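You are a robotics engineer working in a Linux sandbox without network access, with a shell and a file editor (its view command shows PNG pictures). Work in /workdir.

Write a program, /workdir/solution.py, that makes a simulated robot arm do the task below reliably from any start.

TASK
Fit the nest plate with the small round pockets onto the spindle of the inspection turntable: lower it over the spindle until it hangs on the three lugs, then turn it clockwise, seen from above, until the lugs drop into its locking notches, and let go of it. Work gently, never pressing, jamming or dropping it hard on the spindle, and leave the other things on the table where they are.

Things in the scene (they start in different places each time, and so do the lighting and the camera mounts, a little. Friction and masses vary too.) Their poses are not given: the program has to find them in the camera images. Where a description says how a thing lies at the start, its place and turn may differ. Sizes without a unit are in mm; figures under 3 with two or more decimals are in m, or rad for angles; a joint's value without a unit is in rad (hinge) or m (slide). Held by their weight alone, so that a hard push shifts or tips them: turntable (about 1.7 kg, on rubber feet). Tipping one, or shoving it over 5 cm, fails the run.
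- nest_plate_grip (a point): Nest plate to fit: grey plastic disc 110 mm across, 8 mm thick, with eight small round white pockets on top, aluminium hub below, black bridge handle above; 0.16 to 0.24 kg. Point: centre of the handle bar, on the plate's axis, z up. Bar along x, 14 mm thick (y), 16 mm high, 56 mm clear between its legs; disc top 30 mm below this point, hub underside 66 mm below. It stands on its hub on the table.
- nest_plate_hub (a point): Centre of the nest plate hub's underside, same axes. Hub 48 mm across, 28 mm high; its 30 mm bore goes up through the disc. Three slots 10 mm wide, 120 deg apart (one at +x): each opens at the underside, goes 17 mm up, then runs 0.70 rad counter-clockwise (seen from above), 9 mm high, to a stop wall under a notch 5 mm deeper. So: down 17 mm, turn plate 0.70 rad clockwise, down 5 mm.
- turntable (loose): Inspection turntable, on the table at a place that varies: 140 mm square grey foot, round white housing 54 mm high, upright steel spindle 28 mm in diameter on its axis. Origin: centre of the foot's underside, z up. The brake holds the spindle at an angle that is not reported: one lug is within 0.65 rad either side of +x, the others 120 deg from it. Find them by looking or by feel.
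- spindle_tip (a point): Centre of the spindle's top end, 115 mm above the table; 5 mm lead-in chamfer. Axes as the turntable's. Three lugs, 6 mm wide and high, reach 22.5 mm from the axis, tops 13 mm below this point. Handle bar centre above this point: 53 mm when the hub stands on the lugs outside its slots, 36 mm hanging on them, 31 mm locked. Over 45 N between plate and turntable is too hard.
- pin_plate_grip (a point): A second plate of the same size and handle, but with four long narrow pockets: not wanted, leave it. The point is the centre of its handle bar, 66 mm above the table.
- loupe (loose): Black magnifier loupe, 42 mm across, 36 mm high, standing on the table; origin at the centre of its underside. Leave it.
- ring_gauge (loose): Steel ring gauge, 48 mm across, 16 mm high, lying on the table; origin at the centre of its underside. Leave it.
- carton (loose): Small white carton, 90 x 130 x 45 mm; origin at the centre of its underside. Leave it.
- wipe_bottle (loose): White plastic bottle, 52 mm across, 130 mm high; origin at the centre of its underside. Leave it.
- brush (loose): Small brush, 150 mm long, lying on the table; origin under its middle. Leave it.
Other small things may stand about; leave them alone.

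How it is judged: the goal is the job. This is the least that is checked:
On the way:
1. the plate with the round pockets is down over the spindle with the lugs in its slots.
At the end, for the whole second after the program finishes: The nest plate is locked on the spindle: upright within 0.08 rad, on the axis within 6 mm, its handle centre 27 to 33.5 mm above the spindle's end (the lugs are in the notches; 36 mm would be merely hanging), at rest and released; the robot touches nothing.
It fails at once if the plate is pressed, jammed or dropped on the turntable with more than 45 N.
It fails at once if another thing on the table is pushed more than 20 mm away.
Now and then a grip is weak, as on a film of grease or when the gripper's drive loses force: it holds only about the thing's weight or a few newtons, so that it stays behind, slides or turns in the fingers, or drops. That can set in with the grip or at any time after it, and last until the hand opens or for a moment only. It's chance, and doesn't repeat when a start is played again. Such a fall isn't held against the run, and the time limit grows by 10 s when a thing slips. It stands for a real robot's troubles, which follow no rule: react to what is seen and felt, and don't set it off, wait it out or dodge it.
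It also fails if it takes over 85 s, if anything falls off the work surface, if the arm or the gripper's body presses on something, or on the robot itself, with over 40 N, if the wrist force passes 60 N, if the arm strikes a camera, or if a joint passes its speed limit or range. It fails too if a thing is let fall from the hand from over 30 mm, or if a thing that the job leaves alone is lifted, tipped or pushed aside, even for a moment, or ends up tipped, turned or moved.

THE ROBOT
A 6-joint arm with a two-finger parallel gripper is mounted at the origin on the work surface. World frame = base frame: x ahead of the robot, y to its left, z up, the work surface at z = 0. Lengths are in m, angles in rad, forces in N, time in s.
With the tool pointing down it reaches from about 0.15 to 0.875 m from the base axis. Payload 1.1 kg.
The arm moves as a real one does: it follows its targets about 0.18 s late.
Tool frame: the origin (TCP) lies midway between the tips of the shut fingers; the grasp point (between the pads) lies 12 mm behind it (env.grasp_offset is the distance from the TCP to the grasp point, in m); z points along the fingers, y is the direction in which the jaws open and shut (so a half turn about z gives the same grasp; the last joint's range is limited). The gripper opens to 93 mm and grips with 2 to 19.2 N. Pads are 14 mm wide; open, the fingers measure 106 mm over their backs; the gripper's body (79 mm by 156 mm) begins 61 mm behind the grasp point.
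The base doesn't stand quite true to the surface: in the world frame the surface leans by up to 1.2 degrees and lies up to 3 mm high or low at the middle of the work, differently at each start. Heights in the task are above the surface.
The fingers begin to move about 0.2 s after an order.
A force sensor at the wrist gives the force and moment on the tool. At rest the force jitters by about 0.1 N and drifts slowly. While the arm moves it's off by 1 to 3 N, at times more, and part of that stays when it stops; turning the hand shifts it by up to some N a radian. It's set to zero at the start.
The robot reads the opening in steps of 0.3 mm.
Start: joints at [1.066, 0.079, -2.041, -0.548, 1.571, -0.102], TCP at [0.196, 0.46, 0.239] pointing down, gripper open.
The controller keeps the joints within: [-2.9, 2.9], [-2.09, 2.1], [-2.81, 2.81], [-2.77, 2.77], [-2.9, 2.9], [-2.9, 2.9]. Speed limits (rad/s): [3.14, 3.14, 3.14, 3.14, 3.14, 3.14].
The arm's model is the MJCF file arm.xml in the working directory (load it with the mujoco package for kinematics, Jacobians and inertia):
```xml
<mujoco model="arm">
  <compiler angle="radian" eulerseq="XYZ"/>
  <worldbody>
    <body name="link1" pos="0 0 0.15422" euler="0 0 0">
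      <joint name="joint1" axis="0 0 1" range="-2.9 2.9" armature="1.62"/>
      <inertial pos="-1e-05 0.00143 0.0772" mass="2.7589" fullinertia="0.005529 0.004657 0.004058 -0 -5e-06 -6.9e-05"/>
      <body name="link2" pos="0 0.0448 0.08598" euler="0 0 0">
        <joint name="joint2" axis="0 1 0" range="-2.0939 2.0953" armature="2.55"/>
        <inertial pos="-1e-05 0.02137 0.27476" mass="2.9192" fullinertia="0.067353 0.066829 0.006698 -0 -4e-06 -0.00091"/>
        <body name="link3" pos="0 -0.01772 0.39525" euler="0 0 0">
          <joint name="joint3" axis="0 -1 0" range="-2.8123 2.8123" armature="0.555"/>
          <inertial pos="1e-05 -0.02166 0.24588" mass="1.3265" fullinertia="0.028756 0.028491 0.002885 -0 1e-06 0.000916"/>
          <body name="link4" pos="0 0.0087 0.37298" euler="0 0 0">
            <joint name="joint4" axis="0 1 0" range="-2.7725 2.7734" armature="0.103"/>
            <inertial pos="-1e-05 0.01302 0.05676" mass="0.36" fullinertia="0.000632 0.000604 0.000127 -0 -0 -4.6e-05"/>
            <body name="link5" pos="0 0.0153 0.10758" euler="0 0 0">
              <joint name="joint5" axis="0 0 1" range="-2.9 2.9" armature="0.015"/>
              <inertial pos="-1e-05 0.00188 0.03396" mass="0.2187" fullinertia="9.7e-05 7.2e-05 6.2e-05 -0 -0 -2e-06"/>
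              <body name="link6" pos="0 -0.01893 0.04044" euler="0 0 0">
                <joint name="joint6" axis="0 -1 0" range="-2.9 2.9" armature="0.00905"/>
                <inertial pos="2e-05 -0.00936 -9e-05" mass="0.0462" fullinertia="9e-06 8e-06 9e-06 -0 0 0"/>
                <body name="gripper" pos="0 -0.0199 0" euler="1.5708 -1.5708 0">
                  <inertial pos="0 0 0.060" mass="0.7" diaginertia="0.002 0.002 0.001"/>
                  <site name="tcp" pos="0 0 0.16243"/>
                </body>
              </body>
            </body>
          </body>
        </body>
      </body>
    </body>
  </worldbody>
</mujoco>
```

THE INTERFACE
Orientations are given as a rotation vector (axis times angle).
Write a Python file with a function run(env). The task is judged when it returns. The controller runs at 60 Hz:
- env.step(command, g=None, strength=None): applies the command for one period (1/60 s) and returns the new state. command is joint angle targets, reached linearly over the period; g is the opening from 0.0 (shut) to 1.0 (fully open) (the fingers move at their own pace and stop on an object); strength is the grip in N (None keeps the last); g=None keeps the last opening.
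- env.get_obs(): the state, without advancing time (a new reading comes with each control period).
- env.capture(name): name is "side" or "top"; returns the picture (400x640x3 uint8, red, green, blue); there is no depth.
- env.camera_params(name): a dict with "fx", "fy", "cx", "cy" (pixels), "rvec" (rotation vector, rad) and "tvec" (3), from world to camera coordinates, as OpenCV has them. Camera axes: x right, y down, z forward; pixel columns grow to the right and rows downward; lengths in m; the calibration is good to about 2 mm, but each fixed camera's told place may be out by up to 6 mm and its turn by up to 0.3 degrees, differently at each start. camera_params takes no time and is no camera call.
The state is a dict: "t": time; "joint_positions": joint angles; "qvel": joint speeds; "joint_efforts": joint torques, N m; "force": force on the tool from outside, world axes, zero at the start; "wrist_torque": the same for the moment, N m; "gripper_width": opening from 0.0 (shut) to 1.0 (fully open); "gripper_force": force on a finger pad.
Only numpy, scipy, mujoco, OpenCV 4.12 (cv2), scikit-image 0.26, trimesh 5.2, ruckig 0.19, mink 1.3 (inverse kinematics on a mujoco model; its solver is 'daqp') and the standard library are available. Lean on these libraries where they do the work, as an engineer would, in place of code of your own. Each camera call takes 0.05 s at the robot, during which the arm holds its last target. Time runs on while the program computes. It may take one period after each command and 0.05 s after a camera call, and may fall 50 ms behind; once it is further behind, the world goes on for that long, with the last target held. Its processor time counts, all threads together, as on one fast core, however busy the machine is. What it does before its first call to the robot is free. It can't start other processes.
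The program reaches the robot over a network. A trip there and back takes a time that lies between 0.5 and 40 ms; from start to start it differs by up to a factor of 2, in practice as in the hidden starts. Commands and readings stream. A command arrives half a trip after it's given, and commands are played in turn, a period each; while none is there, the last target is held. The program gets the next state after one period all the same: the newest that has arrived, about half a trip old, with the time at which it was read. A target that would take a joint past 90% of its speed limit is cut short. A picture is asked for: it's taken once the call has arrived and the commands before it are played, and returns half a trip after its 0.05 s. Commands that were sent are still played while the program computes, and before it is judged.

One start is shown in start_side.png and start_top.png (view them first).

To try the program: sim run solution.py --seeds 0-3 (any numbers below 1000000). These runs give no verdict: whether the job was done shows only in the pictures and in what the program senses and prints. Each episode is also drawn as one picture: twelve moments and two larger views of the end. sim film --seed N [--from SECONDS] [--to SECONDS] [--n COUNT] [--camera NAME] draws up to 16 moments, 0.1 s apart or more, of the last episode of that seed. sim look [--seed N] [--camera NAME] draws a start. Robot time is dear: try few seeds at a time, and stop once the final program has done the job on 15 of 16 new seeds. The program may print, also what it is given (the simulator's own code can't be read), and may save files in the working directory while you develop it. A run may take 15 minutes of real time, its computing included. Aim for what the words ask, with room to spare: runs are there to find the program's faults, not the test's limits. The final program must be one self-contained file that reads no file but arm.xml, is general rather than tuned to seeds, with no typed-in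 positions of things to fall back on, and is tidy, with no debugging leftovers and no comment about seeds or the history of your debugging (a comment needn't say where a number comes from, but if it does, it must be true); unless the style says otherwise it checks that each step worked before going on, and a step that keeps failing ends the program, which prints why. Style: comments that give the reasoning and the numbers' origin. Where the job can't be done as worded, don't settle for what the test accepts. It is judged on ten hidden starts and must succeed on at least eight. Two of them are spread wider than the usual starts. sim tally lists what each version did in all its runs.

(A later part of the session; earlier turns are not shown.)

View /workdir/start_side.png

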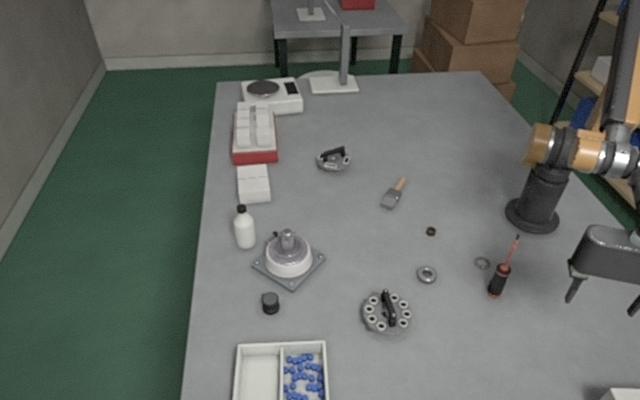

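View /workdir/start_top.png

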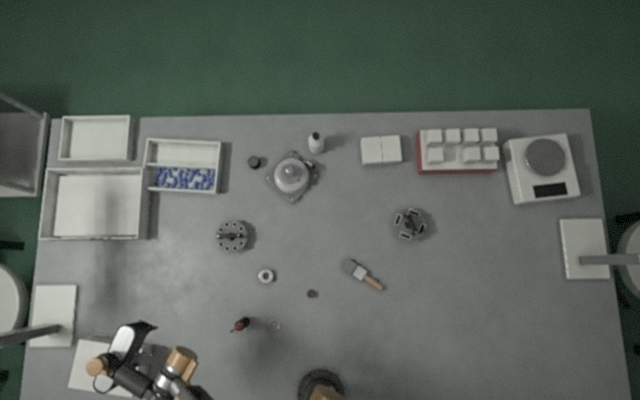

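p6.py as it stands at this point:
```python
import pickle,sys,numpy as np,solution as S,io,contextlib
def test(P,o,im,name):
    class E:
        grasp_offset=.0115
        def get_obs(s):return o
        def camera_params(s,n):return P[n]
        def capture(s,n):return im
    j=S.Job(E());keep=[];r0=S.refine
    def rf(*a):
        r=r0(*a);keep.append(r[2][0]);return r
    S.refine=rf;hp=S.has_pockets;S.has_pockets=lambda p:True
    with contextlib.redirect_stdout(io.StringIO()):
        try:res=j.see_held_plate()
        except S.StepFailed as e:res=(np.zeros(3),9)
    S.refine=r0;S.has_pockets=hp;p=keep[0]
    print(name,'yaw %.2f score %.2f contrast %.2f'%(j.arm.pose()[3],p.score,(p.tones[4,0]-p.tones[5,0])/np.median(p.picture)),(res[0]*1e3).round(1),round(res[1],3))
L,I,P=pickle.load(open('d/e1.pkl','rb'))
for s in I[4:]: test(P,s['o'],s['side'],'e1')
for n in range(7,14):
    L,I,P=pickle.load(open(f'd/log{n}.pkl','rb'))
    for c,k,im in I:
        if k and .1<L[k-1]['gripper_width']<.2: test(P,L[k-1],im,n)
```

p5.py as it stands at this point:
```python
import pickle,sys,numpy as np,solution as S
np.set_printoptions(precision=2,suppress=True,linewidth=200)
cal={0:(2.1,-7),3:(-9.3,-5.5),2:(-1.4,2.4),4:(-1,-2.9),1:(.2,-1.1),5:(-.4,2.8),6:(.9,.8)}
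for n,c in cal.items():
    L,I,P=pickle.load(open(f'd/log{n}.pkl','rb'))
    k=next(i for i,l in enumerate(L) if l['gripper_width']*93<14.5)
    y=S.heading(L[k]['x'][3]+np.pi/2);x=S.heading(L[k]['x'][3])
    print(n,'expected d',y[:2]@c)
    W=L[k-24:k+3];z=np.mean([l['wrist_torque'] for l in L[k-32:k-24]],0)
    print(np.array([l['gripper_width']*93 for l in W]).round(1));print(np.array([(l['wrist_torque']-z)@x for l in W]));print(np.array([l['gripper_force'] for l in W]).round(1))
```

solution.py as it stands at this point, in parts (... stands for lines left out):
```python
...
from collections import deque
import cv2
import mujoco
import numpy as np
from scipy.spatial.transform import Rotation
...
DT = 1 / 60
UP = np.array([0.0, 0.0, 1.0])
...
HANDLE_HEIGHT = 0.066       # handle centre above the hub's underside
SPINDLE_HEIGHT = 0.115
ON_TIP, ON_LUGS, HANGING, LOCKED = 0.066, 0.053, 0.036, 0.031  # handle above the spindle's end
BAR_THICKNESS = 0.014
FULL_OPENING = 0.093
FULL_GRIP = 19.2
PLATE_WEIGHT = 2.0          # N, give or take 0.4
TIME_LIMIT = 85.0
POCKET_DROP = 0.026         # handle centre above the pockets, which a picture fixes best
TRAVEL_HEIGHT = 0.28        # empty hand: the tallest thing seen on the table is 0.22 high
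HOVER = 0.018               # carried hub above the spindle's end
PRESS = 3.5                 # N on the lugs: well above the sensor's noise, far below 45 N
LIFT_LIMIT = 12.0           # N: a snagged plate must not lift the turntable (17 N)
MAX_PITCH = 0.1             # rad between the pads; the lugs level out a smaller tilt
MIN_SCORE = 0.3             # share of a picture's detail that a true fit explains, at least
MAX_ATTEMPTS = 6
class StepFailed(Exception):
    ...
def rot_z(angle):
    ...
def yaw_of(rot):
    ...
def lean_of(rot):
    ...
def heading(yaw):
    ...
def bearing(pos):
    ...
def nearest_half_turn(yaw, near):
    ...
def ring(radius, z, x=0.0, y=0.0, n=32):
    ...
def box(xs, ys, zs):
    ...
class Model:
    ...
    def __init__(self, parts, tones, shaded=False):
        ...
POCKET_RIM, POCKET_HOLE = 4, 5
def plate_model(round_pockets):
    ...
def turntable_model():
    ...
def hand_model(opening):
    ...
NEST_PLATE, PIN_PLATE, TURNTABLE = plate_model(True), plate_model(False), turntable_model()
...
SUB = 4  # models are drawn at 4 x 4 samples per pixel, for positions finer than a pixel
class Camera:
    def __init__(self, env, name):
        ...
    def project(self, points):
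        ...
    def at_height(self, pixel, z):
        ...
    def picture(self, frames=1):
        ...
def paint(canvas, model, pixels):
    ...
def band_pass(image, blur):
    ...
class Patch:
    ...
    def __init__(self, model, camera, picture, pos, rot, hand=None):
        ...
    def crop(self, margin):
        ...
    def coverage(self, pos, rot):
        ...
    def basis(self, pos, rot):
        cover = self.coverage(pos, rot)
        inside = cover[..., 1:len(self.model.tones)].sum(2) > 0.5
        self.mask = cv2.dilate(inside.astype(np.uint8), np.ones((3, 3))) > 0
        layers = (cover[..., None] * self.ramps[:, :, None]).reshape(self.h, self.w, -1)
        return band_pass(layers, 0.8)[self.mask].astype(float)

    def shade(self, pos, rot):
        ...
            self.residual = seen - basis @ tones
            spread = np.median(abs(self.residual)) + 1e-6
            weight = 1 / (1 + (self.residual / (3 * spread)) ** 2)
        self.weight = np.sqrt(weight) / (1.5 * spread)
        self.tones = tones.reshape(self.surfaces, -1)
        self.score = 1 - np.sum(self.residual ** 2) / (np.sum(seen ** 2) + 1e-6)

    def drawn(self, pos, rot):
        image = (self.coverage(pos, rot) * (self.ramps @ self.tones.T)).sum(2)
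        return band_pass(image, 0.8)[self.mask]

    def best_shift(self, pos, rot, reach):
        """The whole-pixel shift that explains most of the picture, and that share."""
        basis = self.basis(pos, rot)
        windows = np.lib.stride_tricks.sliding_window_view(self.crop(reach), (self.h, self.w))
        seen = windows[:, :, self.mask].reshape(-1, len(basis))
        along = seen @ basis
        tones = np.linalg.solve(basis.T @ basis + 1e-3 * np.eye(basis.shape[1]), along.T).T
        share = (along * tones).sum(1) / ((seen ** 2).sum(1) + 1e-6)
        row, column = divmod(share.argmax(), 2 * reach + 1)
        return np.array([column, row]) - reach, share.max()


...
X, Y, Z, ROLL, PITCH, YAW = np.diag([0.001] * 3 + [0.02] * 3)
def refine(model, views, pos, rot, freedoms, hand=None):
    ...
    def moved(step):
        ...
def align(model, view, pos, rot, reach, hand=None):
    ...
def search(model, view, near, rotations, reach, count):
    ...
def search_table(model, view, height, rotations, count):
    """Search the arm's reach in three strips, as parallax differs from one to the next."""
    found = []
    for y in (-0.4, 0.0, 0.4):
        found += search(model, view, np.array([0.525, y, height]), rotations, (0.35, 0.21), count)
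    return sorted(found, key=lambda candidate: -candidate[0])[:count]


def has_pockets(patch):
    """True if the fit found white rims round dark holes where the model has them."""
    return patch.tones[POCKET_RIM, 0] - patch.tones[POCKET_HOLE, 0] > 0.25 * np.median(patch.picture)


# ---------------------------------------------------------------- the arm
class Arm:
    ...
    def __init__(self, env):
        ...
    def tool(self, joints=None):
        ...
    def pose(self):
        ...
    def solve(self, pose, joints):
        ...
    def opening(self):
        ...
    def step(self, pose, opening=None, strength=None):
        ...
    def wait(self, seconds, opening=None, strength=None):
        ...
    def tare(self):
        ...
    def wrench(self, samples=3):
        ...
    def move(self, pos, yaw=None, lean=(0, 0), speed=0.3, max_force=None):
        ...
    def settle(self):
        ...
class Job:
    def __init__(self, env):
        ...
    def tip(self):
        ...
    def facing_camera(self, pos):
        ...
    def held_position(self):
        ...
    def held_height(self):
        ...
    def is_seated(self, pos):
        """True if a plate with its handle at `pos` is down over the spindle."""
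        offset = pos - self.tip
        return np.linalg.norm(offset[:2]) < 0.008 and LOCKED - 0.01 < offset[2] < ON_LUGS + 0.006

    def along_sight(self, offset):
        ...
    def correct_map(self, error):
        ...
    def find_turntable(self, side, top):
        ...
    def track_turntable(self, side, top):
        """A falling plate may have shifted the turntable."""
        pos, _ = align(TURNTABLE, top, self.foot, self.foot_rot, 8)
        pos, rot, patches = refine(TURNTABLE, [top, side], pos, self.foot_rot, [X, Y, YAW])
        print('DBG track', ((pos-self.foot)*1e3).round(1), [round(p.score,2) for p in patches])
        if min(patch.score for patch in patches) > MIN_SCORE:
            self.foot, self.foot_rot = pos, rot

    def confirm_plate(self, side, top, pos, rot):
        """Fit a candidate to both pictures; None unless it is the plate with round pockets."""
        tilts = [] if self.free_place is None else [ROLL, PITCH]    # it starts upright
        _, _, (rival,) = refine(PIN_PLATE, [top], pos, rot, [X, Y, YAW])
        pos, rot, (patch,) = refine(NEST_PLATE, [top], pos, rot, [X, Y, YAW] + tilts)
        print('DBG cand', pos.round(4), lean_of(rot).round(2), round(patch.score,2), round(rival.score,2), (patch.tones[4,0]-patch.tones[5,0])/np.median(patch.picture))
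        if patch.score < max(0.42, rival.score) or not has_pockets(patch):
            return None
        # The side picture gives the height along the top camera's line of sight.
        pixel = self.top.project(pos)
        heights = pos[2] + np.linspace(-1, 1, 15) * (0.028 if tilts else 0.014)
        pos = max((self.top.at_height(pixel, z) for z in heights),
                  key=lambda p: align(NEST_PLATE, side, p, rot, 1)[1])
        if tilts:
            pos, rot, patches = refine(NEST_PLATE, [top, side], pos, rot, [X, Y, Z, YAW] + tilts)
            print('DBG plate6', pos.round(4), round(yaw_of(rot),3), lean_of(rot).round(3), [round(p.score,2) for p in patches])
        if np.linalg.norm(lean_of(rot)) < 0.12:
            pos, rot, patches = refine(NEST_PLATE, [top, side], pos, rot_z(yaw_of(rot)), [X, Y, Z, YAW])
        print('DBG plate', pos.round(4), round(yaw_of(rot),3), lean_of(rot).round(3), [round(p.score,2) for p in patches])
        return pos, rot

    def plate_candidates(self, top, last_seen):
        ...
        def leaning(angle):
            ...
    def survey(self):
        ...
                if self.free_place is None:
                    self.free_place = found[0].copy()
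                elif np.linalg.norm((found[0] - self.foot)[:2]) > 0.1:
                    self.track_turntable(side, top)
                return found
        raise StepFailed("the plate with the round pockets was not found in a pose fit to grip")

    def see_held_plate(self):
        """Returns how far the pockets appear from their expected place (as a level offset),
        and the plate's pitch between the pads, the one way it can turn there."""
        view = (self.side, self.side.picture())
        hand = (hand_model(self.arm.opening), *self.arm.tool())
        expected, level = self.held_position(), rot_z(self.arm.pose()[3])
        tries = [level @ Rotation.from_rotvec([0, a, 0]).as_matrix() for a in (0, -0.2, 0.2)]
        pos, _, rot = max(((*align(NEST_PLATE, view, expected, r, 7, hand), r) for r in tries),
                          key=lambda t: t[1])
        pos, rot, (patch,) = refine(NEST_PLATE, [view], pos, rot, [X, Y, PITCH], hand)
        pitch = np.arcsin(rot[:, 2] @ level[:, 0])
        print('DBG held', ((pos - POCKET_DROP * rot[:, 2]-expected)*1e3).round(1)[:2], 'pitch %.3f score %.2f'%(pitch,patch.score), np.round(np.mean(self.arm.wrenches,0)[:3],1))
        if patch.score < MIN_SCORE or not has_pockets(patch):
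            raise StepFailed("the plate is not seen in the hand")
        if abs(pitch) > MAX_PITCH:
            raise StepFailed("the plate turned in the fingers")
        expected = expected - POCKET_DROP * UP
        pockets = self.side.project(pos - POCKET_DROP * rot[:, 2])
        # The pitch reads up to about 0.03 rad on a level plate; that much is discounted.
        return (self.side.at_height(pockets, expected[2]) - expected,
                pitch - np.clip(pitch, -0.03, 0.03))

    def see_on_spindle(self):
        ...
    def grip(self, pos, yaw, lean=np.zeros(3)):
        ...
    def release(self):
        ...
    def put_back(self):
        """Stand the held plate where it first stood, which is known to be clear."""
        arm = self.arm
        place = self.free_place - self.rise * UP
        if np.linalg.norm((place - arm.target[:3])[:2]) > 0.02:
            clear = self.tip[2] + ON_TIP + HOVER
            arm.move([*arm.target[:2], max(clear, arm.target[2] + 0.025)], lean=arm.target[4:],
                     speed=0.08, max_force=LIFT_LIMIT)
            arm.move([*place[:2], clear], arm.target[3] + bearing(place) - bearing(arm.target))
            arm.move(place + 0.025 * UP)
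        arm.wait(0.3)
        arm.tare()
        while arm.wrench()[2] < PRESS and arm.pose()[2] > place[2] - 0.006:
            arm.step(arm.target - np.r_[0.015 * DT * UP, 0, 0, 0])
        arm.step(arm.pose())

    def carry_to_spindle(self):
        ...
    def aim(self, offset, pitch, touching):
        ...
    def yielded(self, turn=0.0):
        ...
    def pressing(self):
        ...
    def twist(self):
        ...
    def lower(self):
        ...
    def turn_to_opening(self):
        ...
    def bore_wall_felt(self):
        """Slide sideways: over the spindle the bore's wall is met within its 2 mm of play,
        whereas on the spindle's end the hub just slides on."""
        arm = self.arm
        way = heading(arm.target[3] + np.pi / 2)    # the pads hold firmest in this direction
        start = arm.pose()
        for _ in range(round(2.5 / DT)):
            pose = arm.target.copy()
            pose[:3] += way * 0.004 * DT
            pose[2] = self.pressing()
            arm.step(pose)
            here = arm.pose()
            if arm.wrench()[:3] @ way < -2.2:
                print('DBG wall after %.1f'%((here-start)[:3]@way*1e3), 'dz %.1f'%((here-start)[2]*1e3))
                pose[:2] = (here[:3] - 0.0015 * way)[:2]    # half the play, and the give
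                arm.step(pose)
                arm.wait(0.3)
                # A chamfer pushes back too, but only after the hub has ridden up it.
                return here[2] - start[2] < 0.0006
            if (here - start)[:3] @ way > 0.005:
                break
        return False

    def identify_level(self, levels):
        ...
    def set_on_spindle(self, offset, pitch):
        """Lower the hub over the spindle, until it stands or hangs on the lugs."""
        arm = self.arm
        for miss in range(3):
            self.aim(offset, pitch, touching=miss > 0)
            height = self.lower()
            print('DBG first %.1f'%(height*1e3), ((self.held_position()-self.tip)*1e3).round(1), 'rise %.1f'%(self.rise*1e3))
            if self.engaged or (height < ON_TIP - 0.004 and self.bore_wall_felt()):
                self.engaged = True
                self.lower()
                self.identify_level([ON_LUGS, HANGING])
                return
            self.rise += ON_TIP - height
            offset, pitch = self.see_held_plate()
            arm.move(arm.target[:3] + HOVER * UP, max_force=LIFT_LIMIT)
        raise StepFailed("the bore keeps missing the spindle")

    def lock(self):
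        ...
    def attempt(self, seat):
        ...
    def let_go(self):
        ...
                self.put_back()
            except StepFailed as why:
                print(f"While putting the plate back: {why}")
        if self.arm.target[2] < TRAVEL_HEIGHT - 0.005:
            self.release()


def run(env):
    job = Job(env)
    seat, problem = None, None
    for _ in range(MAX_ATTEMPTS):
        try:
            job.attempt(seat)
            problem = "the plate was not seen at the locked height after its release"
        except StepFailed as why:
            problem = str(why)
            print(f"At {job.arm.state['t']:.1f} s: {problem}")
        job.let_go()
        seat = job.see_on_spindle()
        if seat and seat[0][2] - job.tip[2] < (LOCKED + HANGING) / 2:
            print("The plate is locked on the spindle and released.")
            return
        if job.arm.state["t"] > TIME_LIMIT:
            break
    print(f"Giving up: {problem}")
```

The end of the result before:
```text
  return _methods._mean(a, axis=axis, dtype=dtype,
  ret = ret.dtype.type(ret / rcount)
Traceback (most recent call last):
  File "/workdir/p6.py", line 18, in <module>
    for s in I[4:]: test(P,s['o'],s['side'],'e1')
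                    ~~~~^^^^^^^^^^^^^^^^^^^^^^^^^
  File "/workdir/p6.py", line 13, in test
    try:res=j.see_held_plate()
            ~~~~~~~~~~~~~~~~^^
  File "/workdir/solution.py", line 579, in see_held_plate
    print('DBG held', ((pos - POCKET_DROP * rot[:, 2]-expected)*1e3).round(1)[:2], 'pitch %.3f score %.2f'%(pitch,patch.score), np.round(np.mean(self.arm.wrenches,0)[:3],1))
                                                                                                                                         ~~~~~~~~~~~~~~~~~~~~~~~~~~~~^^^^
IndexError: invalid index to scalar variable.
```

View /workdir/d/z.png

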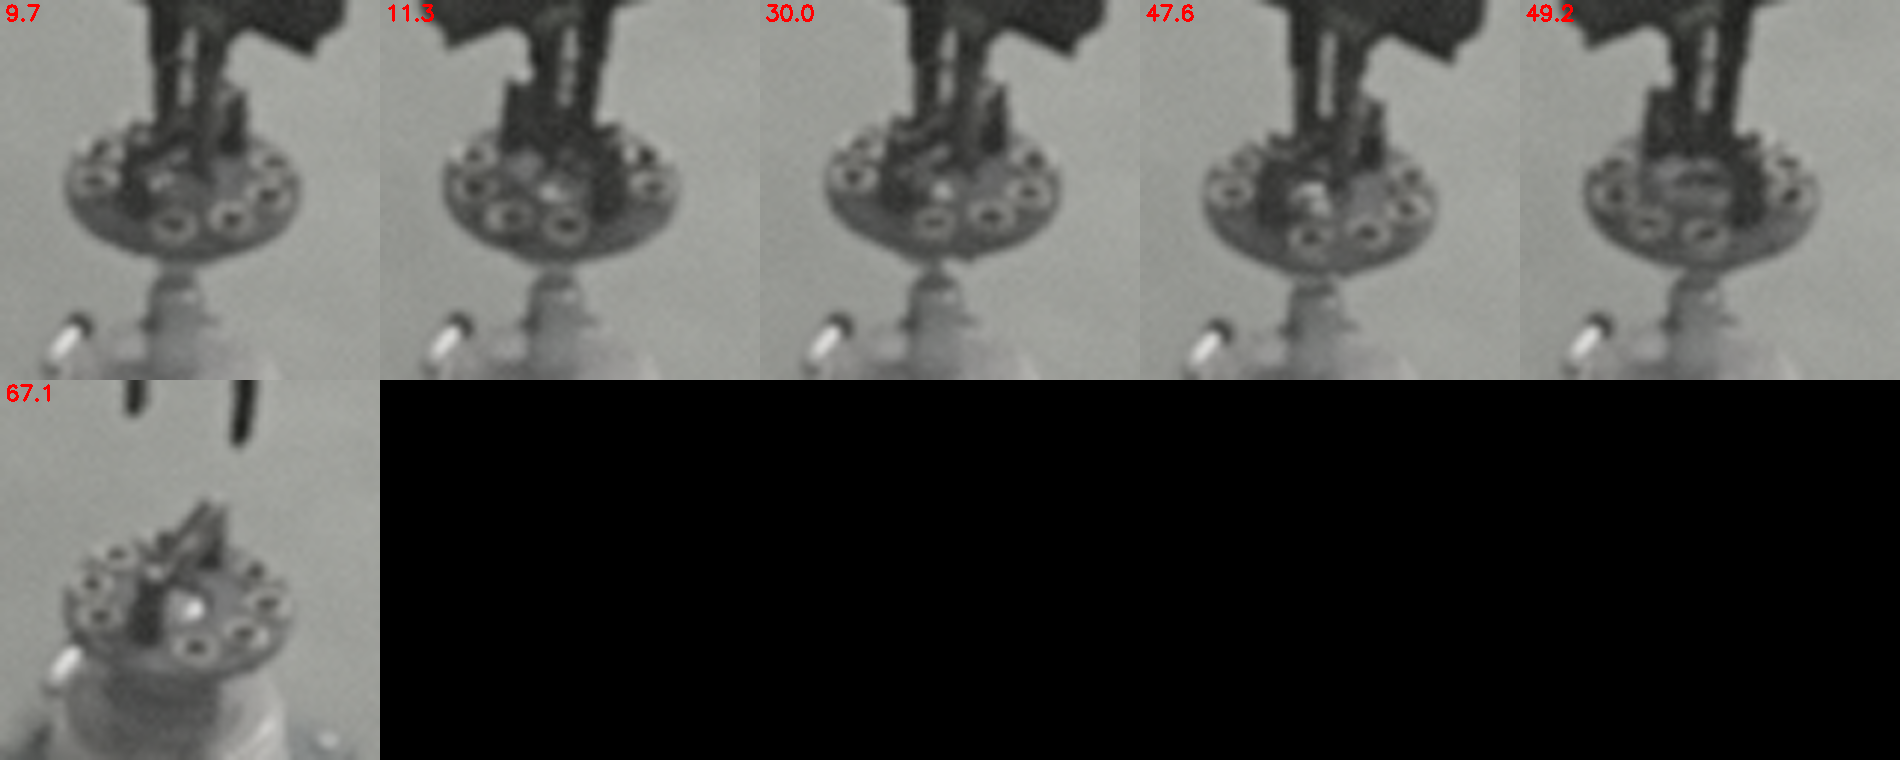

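```bash
cd /workdir; sed -i 's/j=S.Job(E());keep/j=S.Job(E());j.arm.wrenches.append(np.zeros(6));keep/' p6.py; OMP_NUM_THREADS=1 python p6.py; wc -l solution.py
```

```text
e1 yaw 0.69 score 0.48 contrast 0.73 [-2.  -1.6  0. ] 0.0
e1 yaw 1.69 score 0.53 contrast 0.84 [-0.1 -2.1 -0. ] 0.0
e1 yaw 0.89 score 0.52 contrast 0.75 [-1.8 -1.9  0. ] 0.0
e1 yaw 0.09 score 0.51 contrast 0.88 [-2.8 -0.4  0. ] 0.001
e1 yaw -0.71 score 0.52 contrast 0.88 [-1.9  1.4  0. ] 0.0
e1 yaw -1.51 score 0.54 contrast 0.81 [-0.1  2.   0. ] 0.0
7 yaw 0.72 score 0.59 contrast 0.88 [ 3.4 -2.9  0. ] 0.0
7 yaw 2.12 score 0.51 contrast 0.80 [ 2.3 -2.8 -0. ] 0.0
8 yaw 0.71 score 0.53 contrast 0.67 [ 0.4 12.7  0. ] 0.0
8 yaw 2.11 score 0.57 contrast 0.70 [ 8.6 11.8 -0. ] 0.0
9 yaw 0.76 score 0.58 contrast 0.80 [ 1.4 -3.7  0. ] 0.0
9 yaw 2.16 score 0.58 contrast 0.75 [ 0.4 -2.9 -0. ] 0.0
10 yaw 0.61 score 0.55 contrast 0.50 [ -6.8 -13.9   0. ] -0.003
10 yaw 2.01 score 0.50 contrast 0.44 [ -2. -15.  -0.] 0.0
11 yaw 0.64 score 0.56 contrast 0.69 [-1.2  1.3 -0. ] 0.0
11 yaw 2.04 score 0.57 contrast 0.77 [-1.9  1.6  0. ] 0.0
11 yaw 2.04 score 0.58 contrast 0.81 [-1.6  1.8 -0. ] 0.0
12 yaw 0.60 score 0.56 contrast 0.60 [  4.  -10.3   0. ] 0.0
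12 yaw 2.00 score 0.51 contrast 0.06 [ 7.6 -3.1  0. ] 0.005
12 yaw 0.60 score 0.54 contrast 0.57 [  3.5 -12.3   0. ] -0.01
12 yaw 0.60 score 0.43 contrast 0.04 [8.6 3.  0. ] 0.0
12 yaw 2.00 score 0.53 contrast 0.54 [ 5.7 -4.1  0. ] 0.0
13 yaw 0.66 score 0.73 contrast 0.27 [0. 0. 0.] 9
13 yaw 0.66 score 0.72 contrast 0.66 [ 4.   2.6 -0. ] 0.0
13 yaw 2.06 score 0.72 contrast 0.70 [13.7  0.4  0. ] 0.0
13 yaw 2.06 score 0.67 contrast 0.79 [13.9 -0.3  0. ] 0.0
915 solution.py
```

```bash
cd /workdir; cat > p7.py <<'E'
import pickle,sys,glob,numpy as np,solution as S,io,contextlib
rng=np.random.default_rng(0);bad=0;N=0;sp=[];cs=[];ps=[]
def test(P,o,im,name):
    global bad,N
    class E:
        grasp_offset=.0115
        def get_obs(s):return o
        def camera_params(s,n):return P[n]
        def capture(s,n):return im
    out=[]
    for k in range(6):
        j=S.Job(E());j.arm.wrenches.append(np.zeros(6));keep=[];r0=S.refine
        d=np.r_[rng.uniform(-.007,.007,2),0];j.side.place+=d;j.along=rng.uniform(-.005,.005)
        def rf(*a):
            r=r0(*a);keep.append(r);return r
        S.refine=rf
        with contextlib.redirect_stdout(io.StringIO()):
            try:j.see_held_plate()
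            except S.StepFailed as e:pass
        S.refine=r0;pos,rot,(p,)=keep[-1]
        q=j.side.at_height(j.side.project(pos-.026*rot[:,2]),j.held_position()[2]-.026)-d
        out.append([*(q-j.arm.pose()[:3])[:2]*1e3,p.score,(p.tones[4,0]-p.tones[5,0])/np.median(p.picture),rot[:,2]@S.heading(j.arm.pose()[3])])
    out=np.array(out);m=np.median(out,0);e=np.linalg.norm(out[:,:2]-m[:2],axis=1);bad+=(e>2).sum();N+=6;sp.append(np.median(e));ps.append(m[4])
    if e.max()>2 or out[:,3].min()<.4 or out[:,2].min()<.4:print(name,m.round(2),e.max().round(1),out[:,2:4].min(0).round(2))
L,I,P=pickle.load(open('d/e1.pkl','rb'))
for s in I[4:]: test(P,s['o'],s['side'],'e1')
for n in range(len(glob.glob('d/log*'))):
    L,I,P=pickle.load(open(f'd/log{n}.pkl','rb'))
    for c,k,im in I:
        if k and .1<L[k-1]['gripper_width']<.2 and L[k-1]['x'][2]>.12: test(P,L[k-1],im,n)
print(bad,N,np.mean(sp),np.round(ps,3))
E
export OMP_NUM_THREADS=1; python p7.py; python - <<'E'
s=open('solution.py').read()
def rep(a,b):
    global s
    assert s.count(a)==1,a;s=s.replace(a,b)
rep('''        layers = (cover''','''        if self.hand:   # the fingers are drawn only roughly: keep their strong edges out
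            hidden = cover[..., len(self.model.tones):].sum(2) > 0.3
            self.mask &= cv2.dilate(hidden.astype(np.uint8), np.ones((3, 3))) == 0
        layers = (cover''')
rep('''        row, column = divmod''','''        if self.model is NEST_PLATE:    # its outline alone matches in several places
            share += 0.5 * self.pocket_contrast(tones.T)
        row, column = divmod''')
rep('''    def drawn(self''','''    def pocket_contrast(self, tones):
        """How much brighter the pockets' rims are than their holes, on the picture's scale."""
        return (tones[POCKET_RIM] - tones[POCKET_HOLE]) / self.picture.mean()

    def has_pockets(self):
        """True fits give a contrast of 0.45 to 1, false ones mostly under 0.1."""
        return self.pocket_contrast(self.tones[:, 0]) > 0.25

    def drawn(self''')
i=s.index('def has_pockets(patch)');j=s.index('# ------',i);s=s[:i]+s[j:]
s=s.replace('has_pockets(patch)','patch.has_pockets()')
rep('''"""The whole-pixel shift that explains most of the picture, and that share."""''','''"""The whole-pixel shift that explains most of the picture, and its merit."""''')
rep("for a in (0, -0.2, 0.2)]","for a in (0, -0.25, 0.25)]")
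open('solution.py','w').write(s)
E
python p7.py
```

```text
e1 [-2.04 -1.7   0.44  0.73  0.03] 0.2 [0.38 0.72]
e1 [-1.7  -2.    0.48  0.74  0.03] 0.1 [0.4  0.73]
12 [  4.81 -10.23   0.5    0.55  -0.02] 7.8 [0.47 0.06]
12 [  3.5  -12.3    0.58   0.58  -0.04] 8.4 [0.5  0.01]
12 [ 6.57 -4.35  0.49  0.5  -0.04] 8.0 [0.42 0.03]
13 [ 9.04 10.01  0.73  0.28 -0.26] 0.1 [0.72 0.26]
4 198 0.08524114525807439 [ 0.03   0.007  0.026  0.033  0.016 -0.002  0.035  0.018  0.033  0.007
  0.002 -0.007  0.011 -0.001  0.012  0.021 -0.007  0.02   0.003 -0.036
 -0.028  0.029  0.014  0.029 -0.029 -0.025 -0.038 -0.041 -0.019 -0.263
 -0.014 -0.006  0.012]
13 [ 9.   10.01  0.76  0.28 -0.26] 0.1 [0.73 0.28]
0 198 0.07175215151966678 [ 0.03   0.009  0.027  0.03   0.021 -0.006  0.035  0.016  0.032  0.003
  0.001 -0.013  0.006 -0.001  0.012  0.019 -0.008  0.025  0.005 -0.038
 -0.033  0.029  0.013  0.03  -0.031 -0.029 -0.043 -0.041 -0.024 -0.264
 -0.015 -0.011  0.011]
```

```bash
cd /workdir; python - <<'E'
s=open('solution.py').read()
def cut(a,b,new):
    global s
    i=s.index(a);j=s.index(b,i) if b else len(s);s=s[:i]+new+s[j:]
def rep(a,b):
    global s
    assert s.count(a)==1,a;s=s.replace(a,b)
cut("    def confirm_plate","    def see_held_plate",'''    def plate_candidates(self, top):
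        """Upright on the table; after a fall also leaning, or lodged on the turntable."""
        turns = [rot_z(a) for a in np.arange(20) * np.pi / 20]
        yield from search_table(NEST_PLATE, top, HANDLE_HEIGHT, turns, 3)
        if self.free_place is None:
            return
        # Tipped over, it rests on hub and rim: atan(28 / (55 - 24)) = 0.73 rad.
        leaning = [Rotation.from_rotvec(angle * heading(a)).as_matrix() @ turn
                   for angle in (0.37, 0.73) for a in np.arange(8) * np.pi / 4 for turn in turns[::2]]
        for height in (0.05, -0.005):
            yield from search(NEST_PLATE, top, self.tip + height * UP, turns + leaning, (0.1, 0.1), 1)
        yield from search_table(NEST_PLATE, top, HANDLE_HEIGHT + 0.005, leaning, 3)

    def find_plate(self, side, top):
        """The pose of the plate that the round pockets' model fits better than the other."""
        tilts = [] if self.free_place is None else [ROLL, PITCH]    # it starts upright
        best, found = 0.42, None    # true fits score 0.53 to 0.79, false ones up to 0.36
        for _, pos, rot in self.plate_candidates(top):
            _, _, (rival,) = refine(PIN_PLATE, [top], pos, rot, [X, Y, YAW])
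            pos, rot, (patch,) = refine(NEST_PLATE, [top], pos, rot, [X, Y, YAW] + tilts)
            print('DBG cand', pos.round(4), lean_of(rot).round(2), round(patch.score,2), round(rival.score,2), patch.pocket_contrast(patch.tones[:,0]))
            if patch.score > max(best, rival.score) and patch.has_pockets():
                best, found = patch.score, (pos, rot)
            if best > 0.6:
                break
        if found is None:
            raise StepFailed("the plate with the round pockets was not found in a pose fit to grip")
        # The side picture gives the height along the top camera's line of sight.
        pos, rot = found
        pixel = self.top.project(pos)
        heights = pos[2] + (np.arange(-0.03, 0.05, 0.003) if tilts else np.arange(-0.014, 0.015, 0.002))
        pos = max((self.top.at_height(pixel, z) for z in heights),
                  key=lambda p: align(NEST_PLATE, side, p, rot, 1)[1])
        pos, rot, patches = refine(NEST_PLATE, [top, side], pos, rot, [X, Y, Z, YAW] + tilts)
        if tilts and np.linalg.norm(lean_of(rot)) < 0.12:
            pos, rot, patches = refine(NEST_PLATE, [top, side], pos, rot_z(yaw_of(rot)), [X, Y, Z, YAW])
        print('DBG plate', pos.round(4), round(yaw_of(rot),3), lean_of(rot).round(3), [round(p.score,2) for p in patches])
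        return pos, rot

    def survey(self):
        """Look at the table with the arm out of the way. Returns the plate's pose."""
        arm = self.arm
        if np.linalg.norm((arm.target - arm.home)[:2]) > 0.01:
            arm.move([*arm.target[:2], TRAVEL_HEIGHT])
            arm.move(arm.home[:3], arm.home[3])
            arm.settle()
        side, top = ((camera, camera.picture(2)) for camera in (self.side, self.top))
        if self.foot is None:
            self.find_turntable(side, top)
        pos, rot = self.find_plate(side, top)
        if self.free_place is None:
            self.free_place = pos.copy()
        elif np.linalg.norm((pos - self.foot)[:2]) > 0.1:
            self.track_turntable(side, top)
        return pos, rot

''')
cut("        if np.linalg.norm((place - arm.target[:3])[:2]) > 0.02:","        arm.wait(0.3)\n        arm.tare()\n        while",'''        clear = max(self.tip[2] + ON_TIP + HOVER, arm.target[2] + 0.02)
        arm.move([*arm.target[:2], clear], lean=arm.target[4:], speed=0.1, max_force=LIFT_LIMIT)
        arm.move([*place[:2], clear], arm.target[3] + bearing(place) - bearing(arm.target))
        arm.move(place + 0.025 * UP)
''')
rep("@ way > 0.005","@ way > 0.0065")
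rep("< ON_LUGS + 0.006","< ON_LUGS + 0.008")
rep("np.clip(pitch, -0.03, 0.03)","np.clip(pitch, -0.04, 0.04)");rep("about 0.03 rad","about 0.04 rad")
rep('''            self.lower()
        else:''','''            self.lower()
            self.identify_level([ON_LUGS, HANGING])
        else:''')
cut("def run(env)",None,'''def run(env):
    job = Job(env)
    seat = None
    for _ in range(MAX_ATTEMPTS):
        try:
            job.attempt(seat)
            problem = "the released plate was not seen at the locked height"
        except StepFailed as why:
            problem = str(why)
        try:
            job.let_go()
            seat = job.see_on_spindle()
        except StepFailed as why:
            problem = f"{problem}, and the hand could not withdraw: {why}"
            break
        height = seat[0][2] - job.tip[2] if seat else np.inf
        if height < (LOCKED + HANGING) / 2:
            print(f"Locked and released: the handle is seen {height * 1e3:.1f} mm above the spindle's end.")
            return
        if job.arm.state["t"] > TIME_LIMIT:
            break
        print(f"Trying again at {job.arm.state['t']:.1f} s: {problem}.")
    print(f"Giving up: {problem}.")
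''')
open('solution.py','w').write(s)
E
sed -n '/^class Arm/,$p' solution.py | grep -v DBG; wc -l solution.py
```

```text
class Arm:
    """Cartesian commands. A pose is (x, y, z, yaw, lean about x, lean about y) of the point
    between the pads, with the tool pointing down when the lean is zero."""

    def __init__(self, env):
        self.env = env
        self.model = mujoco.MjModel.from_xml_path("arm.xml")
        self.data = mujoco.MjData(self.model)
        self.state = env.get_obs()
        self.joints = np.array(self.state["joint_positions"])
        self.target = np.zeros(6)
        self.target[3] = self.joints[0] - self.joints[5]
        self.target = self.pose()
        self.target[4:] = 0
        self.home = self.target.copy()
        self.home[2] = TRAVEL_HEIGHT
        self.wrenches = deque(maxlen=12)
        self.zero = np.zeros(6)
        self.holding = False

    def tool(self, joints=None):
        """Position of the fingertips and rotation of the tool, as measured by default."""
        self.data.qpos[:] = self.state["joint_positions"] if joints is None else joints
        mujoco.mj_kinematics(self.model, self.data)
        return self.data.site_xpos[0].copy(), self.data.site_xmat[0].reshape(3, 3).copy()

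    def pose(self):
        tip, rot = self.tool()
        upright = rot * (1, -1, -1)
        yaw = self.target[3] + (yaw_of(upright) - self.target[3] + np.pi) % (2 * np.pi) - np.pi
        return np.r_[tip - self.env.grasp_offset * rot[:, 2], yaw, lean_of(upright)[:2]]

    def solve(self, pose, joints):
        """Newton steps from nearby joints, which keeps the arm in one configuration."""
        rot = Rotation.from_rotvec([*pose[4:], 0]).as_matrix() @ rot_z(pose[3]) * (1, -1, -1)
        tip = pose[:3] + self.env.grasp_offset * rot[:, 2]
        jacobian = np.zeros((6, 6))
        for _ in range(8):
            now, now_rot = self.tool(joints)
            error = np.r_[tip - now, Rotation.from_matrix(rot @ now_rot.T).as_rotvec()]
            if abs(error).max() < 1e-5:
                low, high = self.model.jnt_range.T
                if np.all((joints > low + 0.05) & (joints < high - 0.05)):
                    return joints
                break
            mujoco.mj_comPos(self.model, self.data)
            mujoco.mj_jacSite(self.model, self.data, jacobian[:3], jacobian[3:], 0)
            joints = joints + np.linalg.solve(jacobian, error)
        raise StepFailed("the pose is out of the arm's range")

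    @property
    def opening(self):
        return self.state["gripper_width"] * FULL_OPENING

    def step(self, pose, opening=None, strength=None):
        self.joints = self.solve(pose, self.joints)
        self.target = np.array(pose)
        self.state = self.env.step(self.joints, None if opening is None else opening / FULL_OPENING,
                                   strength)
        self.wrenches.append(np.r_[self.state["force"], self.state["wrist_torque"]])
        if self.holding and self.opening < BAR_THICKNESS / 2:
            self.holding = False
            raise StepFailed("the plate slipped out of the fingers")

    def wait(self, seconds, opening=None, strength=None):
        for _ in range(round(seconds / DT)):
            self.step(self.target, opening, strength)

    def tare(self):
        self.zero = np.mean(self.wrenches, 0)

    def wrench(self, samples=3):
        """Force and moment since the last tare."""
        return np.mean(list(self.wrenches)[-samples:], 0) - self.zero

    def move(self, pos, yaw=None, lean=(0, 0), speed=0.3, max_force=None):
        """Straight, minimum-jerk move at a mean `speed`, or a mean 1.3 rad/s (peak 2.4)."""
        start = self.target
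        change = np.r_[pos, start[3] if yaw is None else yaw, lean] - start
        length = np.linalg.norm(change[:3])
        swing = abs(bearing(pos) - bearing(start))
        turn = abs(change[3]) + np.linalg.norm(change[4:]) + swing
        steps = round(max(0.3, length / speed, 2 * np.sqrt(length), turn / 1.3) / DT)
        for u in np.arange(1, steps + 1) / steps:
            self.step(start + change * u ** 3 * (10 - 15 * u + 6 * u * u))
            if max_force and np.linalg.norm(self.wrench()[:3]) > max_force:
                self.step(self.pose())
                raise StepFailed("the hand met something on its way")

    def settle(self):
        """Wait out the arm's 0.18 s lag and the slow tail after it."""
        self.wait(0.4)


# ---------------------------------------------------------------- the job

class Job:
    def __init__(self, env):
        self.arm = Arm(env)
        self.side, self.top = Camera(env, "side"), Camera(env, "top")
        self.foot = self.foot_rot = None    # the turntable's pose
        self.free_place = None              # where the plate first stood (its handle)
        self.along = 0.0                    # plate's axis from the pads' middle, along the bar
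        self.rise = 0.0                     # handle's centre above the pads' middle
        self.engaged = False                # the held plate is down over the spindle

    @property
    def tip(self):
        return self.foot + SPINDLE_HEIGHT * UP

    def facing_camera(self, pos):
        """The yaw at which the bar points at the side camera and the fingers hide least."""
        return bearing(self.side.place - pos)

    def held_position(self):
        """Where the handle's centre is, going by the arm and the known hold."""
        pose = self.arm.pose()
        return pose[:3] + self.along * heading(pose[3]) + self.rise * UP

    def held_height(self):
        return self.held_position()[2] - self.tip[2]

    def is_seated(self, pos):
        """True if a plate with its handle at `pos` is down over the spindle."""
        offset = pos - self.tip
        return np.linalg.norm(offset[:2]) < 0.008 and LOCKED - 0.01 < offset[2] < ON_LUGS + 0.008

    def along_sight(self, offset):
        """Slide an offset near the spindle along the side camera's line of sight, so that
        'nearer the camera' becomes 'lower'. The camera cannot tell the two apart."""
        sight = self.side.place - self.tip
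        return offset - (offset[:2] @ sight[:2]) / (sight[:2] @ sight[:2]) * sight

    def correct_map(self, error):
        """Shift the cameras, and all that was found with them, by their measured error."""
        for place in (self.foot, self.free_place, self.side.place, self.top.place):
            place += error

    # ---- looking

    def find_turntable(self, side, top):
        """Find the turntable, and shift both cameras so that they agree on its place.

        What error is left is then nearly the same for everything on the table, so the way
        from the plate to the spindle is known much better than the place of either.
        """
        turns = [rot_z(a) for a in np.arange(8) * np.pi / 16]
        fits = [refine(TURNTABLE, [top], pos, rot, [X, Y, YAW])
                for _, pos, rot in search_table(TURNTABLE, top, 0.0, turns, 2)]
        from_top, rot, (top_patch,) = max(fits, key=lambda fit: fit[2][0].score)
        pos, _ = align(TURNTABLE, side, from_top, rot, 9)
        from_side, _, (side_patch,) = refine(TURNTABLE, [side], pos, rot, [X, Y, YAW])
        if min(top_patch.score, side_patch.score) < MIN_SCORE:
            raise StepFailed("the turntable was not found")
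        # The side camera looks along y at a slant, so it counts for less there.
        self.foot = from_top + (from_side - from_top) * (0.5, 0.3, 0)
        self.foot_rot = rot
        self.top.place += self.foot - from_top
        self.side.place += self.foot - from_side

    def track_turntable(self, side, top):
        """A falling plate may have shifted the turntable."""
        pos, _ = align(TURNTABLE, top, self.foot, self.foot_rot, 8)
        pos, rot, patches = refine(TURNTABLE, [top, side], pos, self.foot_rot, [X, Y, YAW])
        if min(patch.score for patch in patches) > MIN_SCORE:
            self.foot, self.foot_rot = pos, rot

    def plate_candidates(self, top):
        """Upright on the table; after a fall also leaning, or lodged on the turntable."""
        turns = [rot_z(a) for a in np.arange(20) * np.pi / 20]
        yield from search_table(NEST_PLATE, top, HANDLE_HEIGHT, turns, 3)
        if self.free_place is None:
            return
        # Tipped over, it rests on hub and rim: atan(28 / (55 - 24)) = 0.73 rad.
        leaning = [Rotation.from_rotvec(angle * heading(a)).as_matrix() @ turn
                   for angle in (0.37, 0.73) for a in np.arange(8) * np.pi / 4 for turn in turns[::2]]
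        for height in (0.05, -0.005):
            yield from search(NEST_PLATE, top, self.tip + height * UP, turns + leaning, (0.1, 0.1), 1)
        yield from search_table(NEST_PLATE, top, HANDLE_HEIGHT + 0.005, leaning, 3)

    def find_plate(self, side, top):
        """The pose of the plate that the round pockets' model fits better than the other."""
        tilts = [] if self.free_place is None else [ROLL, PITCH]    # it starts upright
        best, found = 0.42, None    # true fits score 0.53 to 0.79, false ones up to 0.36
        for _, pos, rot in self.plate_candidates(top):
            _, _, (rival,) = refine(PIN_PLATE, [top], pos, rot, [X, Y, YAW])
            pos, rot, (patch,) = refine(NEST_PLATE, [top], pos, rot, [X, Y, YAW] + tilts)
            if patch.score > max(best, rival.score) and patch.has_pockets():
                best, found = patch.score, (pos, rot)
            if best > 0.6:
                break
        if found is None:
            raise StepFailed("the plate with the round pockets was not found in a pose fit to grip")
        # The side picture gives the height along the top camera's line of sight.
        pos, rot = found
        pixel = self.top.project(pos)
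        heights = pos[2] + (np.arange(-0.03, 0.05, 0.003) if tilts else np.arange(-0.014, 0.015, 0.002))
        pos = max((self.top.at_height(pixel, z) for z in heights),
                  key=lambda p: align(NEST_PLATE, side, p, rot, 1)[1])
        pos, rot, patches = refine(NEST_PLATE, [top, side], pos, rot, [X, Y, Z, YAW] + tilts)
        if tilts and np.linalg.norm(lean_of(rot)) < 0.12:
            pos, rot, patches = refine(NEST_PLATE, [top, side], pos, rot_z(yaw_of(rot)), [X, Y, Z, YAW])
        return pos, rot

    def survey(self):
        """Look at the table with the arm out of the way. Returns the plate's pose."""
        arm = self.arm
        if np.linalg.norm((arm.target - arm.home)[:2]) > 0.01:
            arm.move([*arm.target[:2], TRAVEL_HEIGHT])
            arm.move(arm.home[:3], arm.home[3])
            arm.settle()
        side, top = ((camera, camera.picture(2)) for camera in (self.side, self.top))
        if self.foot is None:
            self.find_turntable(side, top)
        pos, rot = self.find_plate(side, top)
        if self.free_place is None:
            self.free_place = pos.copy()
        elif np.linalg.norm((pos - self.foot)[:2]) > 0.1:
            self.track_turntable(side, top)
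        return pos, rot

    def see_held_plate(self):
        """Returns how far the pockets appear from their expected place (as a level offset),
        and the plate's pitch between the pads, the one way it can turn there."""
        view = (self.side, self.side.picture())
        hand = (hand_model(self.arm.opening), *self.arm.tool())
        expected, level = self.held_position(), rot_z(self.arm.pose()[3])
        tries = [level @ Rotation.from_rotvec([0, a, 0]).as_matrix() for a in (0, -0.25, 0.25)]
        pos, _, rot = max(((*align(NEST_PLATE, view, expected, r, 7, hand), r) for r in tries),
                          key=lambda t: t[1])
        pos, rot, (patch,) = refine(NEST_PLATE, [view], pos, rot, [X, Y, PITCH], hand)
        pitch = np.arcsin(rot[:, 2] @ level[:, 0])
        if patch.score < MIN_SCORE or not patch.has_pockets():
            raise StepFailed("the plate is not seen in the hand")
        if abs(pitch) > MAX_PITCH:
            raise StepFailed("the plate turned in the fingers")
        expected = expected - POCKET_DROP * UP
        pockets = self.side.project(pos - POCKET_DROP * rot[:, 2])
        # The pitch reads up to about 0.04 rad on a level plate; that much is discounted.
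        return (self.side.at_height(pockets, expected[2]) - expected,
                pitch - np.clip(pitch, -0.04, 0.04))

    def see_on_spindle(self):
        """The released plate's handle position and yaw if it sits on the spindle, else None."""
        if self.foot is None or np.linalg.norm((self.arm.target[:3] - self.foot)[:2]) > 0.1:
            return None
        self.arm.settle()
        view = (self.side, self.side.picture(2))
        poses = [(self.tip + h * UP, rot_z(a)) for h in (HANGING, ON_LUGS)
                 for a in self.arm.target[3] + np.arange(12) * np.pi / 12]
        pos, rot = max(poses, key=lambda pose: align(NEST_PLATE, view, *pose, 2)[1])
        across = np.r_[heading(self.facing_camera(pos) + np.pi / 2) * 0.001, 0, 0, 0]
        pos, rot, (patch,) = refine(NEST_PLATE, [view], pos, rot, [across, Z, YAW])
        if patch.score < MIN_SCORE or not patch.has_pockets() or not self.is_seated(pos):
            return None
        return pos, yaw_of(rot)

    # ---- handling

    def grip(self, pos, yaw, lean=np.zeros(3)):
        """Come down along the plate's axis and close on the handle at `pos`.

        Returns how far to the left of `pos` the bar really was: half of what the fingers
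        still had to close when the first of them touched it.
        """
        arm = self.arm
        axis = Rotation.from_rotvec(lean).apply(UP)
        # Aim 2 mm deep: the fingertips have 18 mm to the disc, and more pad gets on the bar.
        self.along, self.rise = 0.0, 0.002
        pads = pos - self.rise * axis
        above = pads + 0.035 * axis
        arm.step(arm.target, 0.056)
        if np.linalg.norm((above - arm.target[:3])[:2]) > 0.03:
            arm.move([*above[:2], TRAVEL_HEIGHT], yaw)
        arm.move(above, yaw, lean[:2])
        arm.wait(0.2)
        arm.tare()
        arm.move(pads, yaw, lean[:2], speed=0.05, max_force=8)
        arm.wait(0.35)
        arm.tare()
        # Shut gradually: an off-centre plate is eased to the middle, or the hand to the plate.
        offset = None
        for i in range(round(1.15 / DT)):
            before = arm.opening
            arm.step(self.yielded(), max(0.056 - 0.07 * DT * i, 0.0), FULL_GRIP)
            moment = arm.wrench(1)[3:] @ heading(yaw)
            if offset is None and abs(moment) > 0.035:  # 0.2 N at the tips; the noise is 0.005
                offset = np.sign(moment) * ((before + arm.opening) / 2 - BAR_THICKNESS) / 2
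        if abs(arm.opening - BAR_THICKNESS) > 0.003:
            raise StepFailed("the fingers did not close on the handle")
        if arm.state["gripper_force"] < FULL_GRIP / 2:
            raise StepFailed("the grip is weak")
        arm.holding = True
        return offset or 0.0

    def release(self):
        """Open, and back off along the fingers far enough for the side camera to see."""
        arm = self.arm
        arm.holding = self.engaged = False
        arm.wait(0.6, 0.045)
        axis = Rotation.from_rotvec([*arm.target[4:], 0]).apply(UP)
        arm.move(arm.target[:3] + 0.075 * axis, lean=arm.target[4:])

    def put_back(self):
        """Stand the held plate where it first stood, which is known to be clear."""
        arm = self.arm
        place = self.free_place - self.rise * UP
        clear = max(self.tip[2] + ON_TIP + HOVER, arm.target[2] + 0.02)
        arm.move([*arm.target[:2], clear], lean=arm.target[4:], speed=0.1, max_force=LIFT_LIMIT)
        arm.move([*place[:2], clear], arm.target[3] + bearing(place) - bearing(arm.target))
        arm.move(place + 0.025 * UP)
        arm.wait(0.3)
        arm.tare()
        while arm.wrench()[2] < PRESS and arm.pose()[2] > place[2] - 0.006:
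            arm.step(arm.target - np.r_[0.015 * DT * UP, 0, 0, 0])
        arm.step(arm.pose())

    def carry_to_spindle(self):
        """Carry the plate over the spindle and find where along the bar it is held.

        That offset turns with the hand while the camera's error stays put, so two views, a
        quarter turn apart, tell one from the other. As the fingers do not move the plate
        along its bar, the offset is also how far the cameras were out in that direction.
        """
        arm = self.arm
        bar_on_table = heading(arm.target[3])
        facing = self.facing_camera(self.tip)
        over = self.tip + (ON_TIP + HOVER - self.rise) * UP
        arm.move([*arm.target[:2], over[2]], max_force=LIFT_LIMIT)
        across = heading(facing + np.pi / 2)
        seen = []
        for swing in (-0.7, 0.7):
            arm.move(over, facing + swing)
            arm.settle()
            offset, pitch = self.see_held_plate()
            seen.append(offset @ across + POCKET_DROP * pitch * np.sin(swing))
        self.along = (seen[1] - seen[0]) / (2 * np.sin(0.7))
        error = self.along * bar_on_table
        self.correct_map(error)
        return offset + error - self.along * heading(arm.target[3]), pitch

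    def aim(self, offset, pitch, touching):
        """Put the hub just over the spindle, given a view of the held plate.

        The offset across the view is the side camera's error, which the turntable shares.
        The rest counts as height in the hand, the top camera having fixed the distance,
        unless `touching` the spindle's end has fixed the height.
        """
        arm = self.arm
        bar = heading(arm.target[3])
        offset = offset + POCKET_DROP * pitch * bar
        if not touching:
            offset = self.along_sight(offset)
            self.rise += offset[2]
        self.foot[:2] -= offset[:2]
        self.side.place[:2] -= offset[:2]
        shift = self.tip - (self.held_position() - HANDLE_HEIGHT * pitch * bar)
        arm.move(arm.target[:3] + [*shift[:2], ON_TIP + 0.008 - self.held_height()])
        arm.settle()
        arm.tare()

    # ---- feeling

    def yielded(self, turn=0.0):
        """The next target: turned about the plate's axis and giving way to side forces.

        The arm is about 5 N/mm stiff and lags 0.2 s, so 0.5 mm/s per N is still stable.
        """
        pose = self.arm.target.copy()
        force = self.arm.wrench()[:2]
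        size = np.linalg.norm(force)
        if size > 1.0:
            pose[:2] += force / size * min(size - 1.0, 10) * 0.0005 * DT
        pose[:3] += self.along * (heading(pose[3]) - heading(pose[3] + turn))
        pose[3] += turn
        return pose

    def pressing(self):
        """The target height that settles on PRESS. The arm's controller integrates its
        position error, so a lead in proportion to the force's error is all that is needed."""
        return self.arm.pose()[2] + np.clip((self.arm.wrench(6)[2] - PRESS) * 0.00015, -0.001, 0.001)

    def twist(self):
        """Moment about the plate's own axis."""
        wrench = self.arm.wrench()
        return wrench[5] - np.cross(self.along * heading(self.arm.target[3]), wrench[:3])[2]

    def lower(self):
        """Go down, giving way sideways and in yaw, until the plate rests on something.

        Returns the handle's height above the spindle's end.
        """
        arm = self.arm
        resting = deque(maxlen=24)
        for _ in range(round(10 / DT)):
            force, twist, height = arm.wrench(), self.twist(), self.held_height()
            pose = self.yielded(np.sign(twist) * np.clip(abs(twist) - 0.04, 0, 0.2) * DT)
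            if force[2] < 1.2:
                # 9 mm/s, with the target never more than the arm's lag ahead.
                pose[2] = max(pose[2] - 0.009 * DT, arm.pose()[2] - 0.0018)
                resting.clear()
            else:
                pose[2] = self.pressing()
                resting.append(height)
            arm.step(pose)
            self.engaged |= height < (ON_LUGS + HANGING) / 2
            # On the chamfer the side force is about as large as the support: keep yielding.
            if (len(resting) == resting.maxlen and np.ptp(resting) < 0.0002
                    and np.linalg.norm(force[:2]) < 0.5 * force[2] + 0.5):
                return height
            if height < LOCKED - 0.006:
                raise StepFailed("the fingers slid down the handle")
        raise StepFailed("the plate jammed on its way down")

    def turn_to_opening(self):
        """Turn clockwise, resting on the lugs, until the support goes or a wall is met.

        A 10 mm slot is over a 6 mm lug for 0.18 rad, half a second at 0.35 rad/s.
        Returns True if it was a wall.
        """
        arm = self.arm
        start = arm.target[3]
        heights = deque(maxlen=24)
        while start - arm.target[3] < 2 * np.pi / 3 + 0.3:
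            pose = self.yielded(-0.35 * DT)
            pose[2] = self.pressing()
            arm.step(pose)
            heights.append(self.held_height())
            blocked = self.twist() > 0.12
            if blocked or arm.wrench(5)[2] < 1.0 or heights[0] - heights[-1] > 0.0008:
                # Stop a little inside the opening, or just short of the wall.
                stop = arm.pose()[3] + (0.02 if blocked else -0.04)
                arm.step(self.yielded(stop - arm.target[3]))
                return blocked
        raise StepFailed("no opening was felt in a third of a turn")

    def bore_wall_felt(self):
        """Slide sideways: over the spindle the bore's wall is met within its 2 mm of play,
        whereas on the spindle's end the hub just slides on."""
        arm = self.arm
        way = heading(arm.target[3] + np.pi / 2)    # the pads hold firmest in this direction
        start = arm.pose()
        for _ in range(round(2.5 / DT)):
            pose = arm.target.copy()
            pose[:3] += way * 0.004 * DT
            pose[2] = self.pressing()
            arm.step(pose)
            here = arm.pose()
            if arm.wrench()[:3] @ way < -2.2:
                pose[:2] = (here[:3] - 0.0015 * way)[:2]    # half the play, and the give
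                arm.step(pose)
                arm.wait(0.3)
                # A chamfer pushes back too, but only after the hub has ridden up it.
                return here[2] - start[2] < 0.0006
            if (here - start)[:3] @ way > 0.0065:
                break
        return False

    def identify_level(self, levels):
        """Tell from a picture, which a slip cannot fool, at which of `levels` the plate rests
        on the spindle. Spindle, hold and side camera are then brought into line with that."""
        offset, pitch = self.see_held_plate()
        seen = self.held_position() + offset + POCKET_DROP * pitch * heading(self.arm.target[3])
        height = self.along_sight(seen - self.tip)[2]
        level = min(levels, key=lambda h: abs(h - height))
        if abs(level - height) > 0.007:
            raise StepFailed("the plate is stuck between two levels")
        self.foot[:2] = self.held_position()[:2]
        self.rise += level - self.held_height()
        self.side.place += self.held_position() - seen

    def set_on_spindle(self, offset, pitch):
        """Lower the hub over the spindle, until it stands or hangs on the lugs."""
        arm = self.arm
        for miss in range(3):
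            self.aim(offset, pitch, touching=miss > 0)
            height = self.lower()
            if self.engaged or (height < ON_TIP - 0.004 and self.bore_wall_felt()):
                self.engaged = True
                self.lower()
                self.identify_level([ON_LUGS, HANGING])
                return
            self.rise += ON_TIP - height
            offset, pitch = self.see_held_plate()
            arm.move(arm.target[:3] + HOVER * UP, max_force=LIFT_LIMIT)
        raise StepFailed("the bore keeps missing the spindle")

    def lock(self):
        """From the lugs down 17 mm into the slots, then on to the notches and 5 mm more."""
        height = self.held_height()
        for _ in range(8):
            blocked = self.turn_to_opening()
            before, height = height, self.lower()
            self.foot[:2] = self.held_position()[:2]
            sunk = before - height > 0.003
            if sunk and before < HANGING + 0.004:
                return
            if blocked and not sunk:
                # At the stop wall nothing but the notch can carry the plate.
                self.identify_level([LOCKED])
                return
        raise StepFailed("the plate does not sink into the slots")

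    # ---- one try

    def attempt(self, seat):
        """Take the plate from wherever it is as far as it will go; `seat` is its position
        and yaw if it already sits on the spindle. The caller lets go of it."""
        lean = np.zeros(3)
        if seat:
            pos, yaw = seat
        else:
            pos, rot = self.survey()
            yaw, lean = yaw_of(rot), lean_of(rot)
        if self.is_seated(pos):
            # Of the two grips, take the one that leaves the last joint most clockwise travel.
            self.grip(pos, nearest_half_turn(yaw, bearing(pos) + 1.2))
            self.engaged = True
            self.arm.zero[2] -= PLATE_WEIGHT    # as if tared with the plate in the hand
            self.lower()
            self.identify_level([ON_LUGS, HANGING])
        else:
            yaw = nearest_half_turn(yaw, bearing(pos) + 0.6)
            offset = self.grip(pos, yaw, lean)
            if lean.any() or pos[2] > HANDLE_HEIGHT + 0.025:
                raise StepFailed("the plate is not standing on the table, so it is stood up first")
            self.correct_map(offset * heading(yaw + np.pi / 2))
            self.set_on_spindle(*self.carry_to_spindle())
        self.lock()

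    def let_go(self):
        """Free the hand, first putting the plate down if nothing carries it."""
        if self.arm.holding and not self.engaged:
            try:
                self.put_back()
            except StepFailed as why:
                print(f"While putting the plate back: {why}")
        if self.arm.target[2] < TRAVEL_HEIGHT - 0.005:
            self.release()


def run(env):
    job = Job(env)
    seat = None
    for _ in range(MAX_ATTEMPTS):
        try:
            job.attempt(seat)
            problem = "the released plate was not seen at the locked height"
        except StepFailed as why:
            problem = str(why)
        try:
            job.let_go()
            seat = job.see_on_spindle()
        except StepFailed as why:
            problem = f"{problem}, and the hand could not withdraw: {why}"
            break
        height = seat[0][2] - job.tip[2] if seat else np.inf
        if height < (LOCKED + HANGING) / 2:
            print(f"Locked and released: the handle is seen {height * 1e3:.1f} mm above the spindle's end.")
            return
        if job.arm.state["t"] > TIME_LIMIT:
            break
        print(f"Trying again at {job.arm.state['t']:.1f} s: {problem}.")
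    print(f"Giving up: {problem}.")
923 solution.py
```

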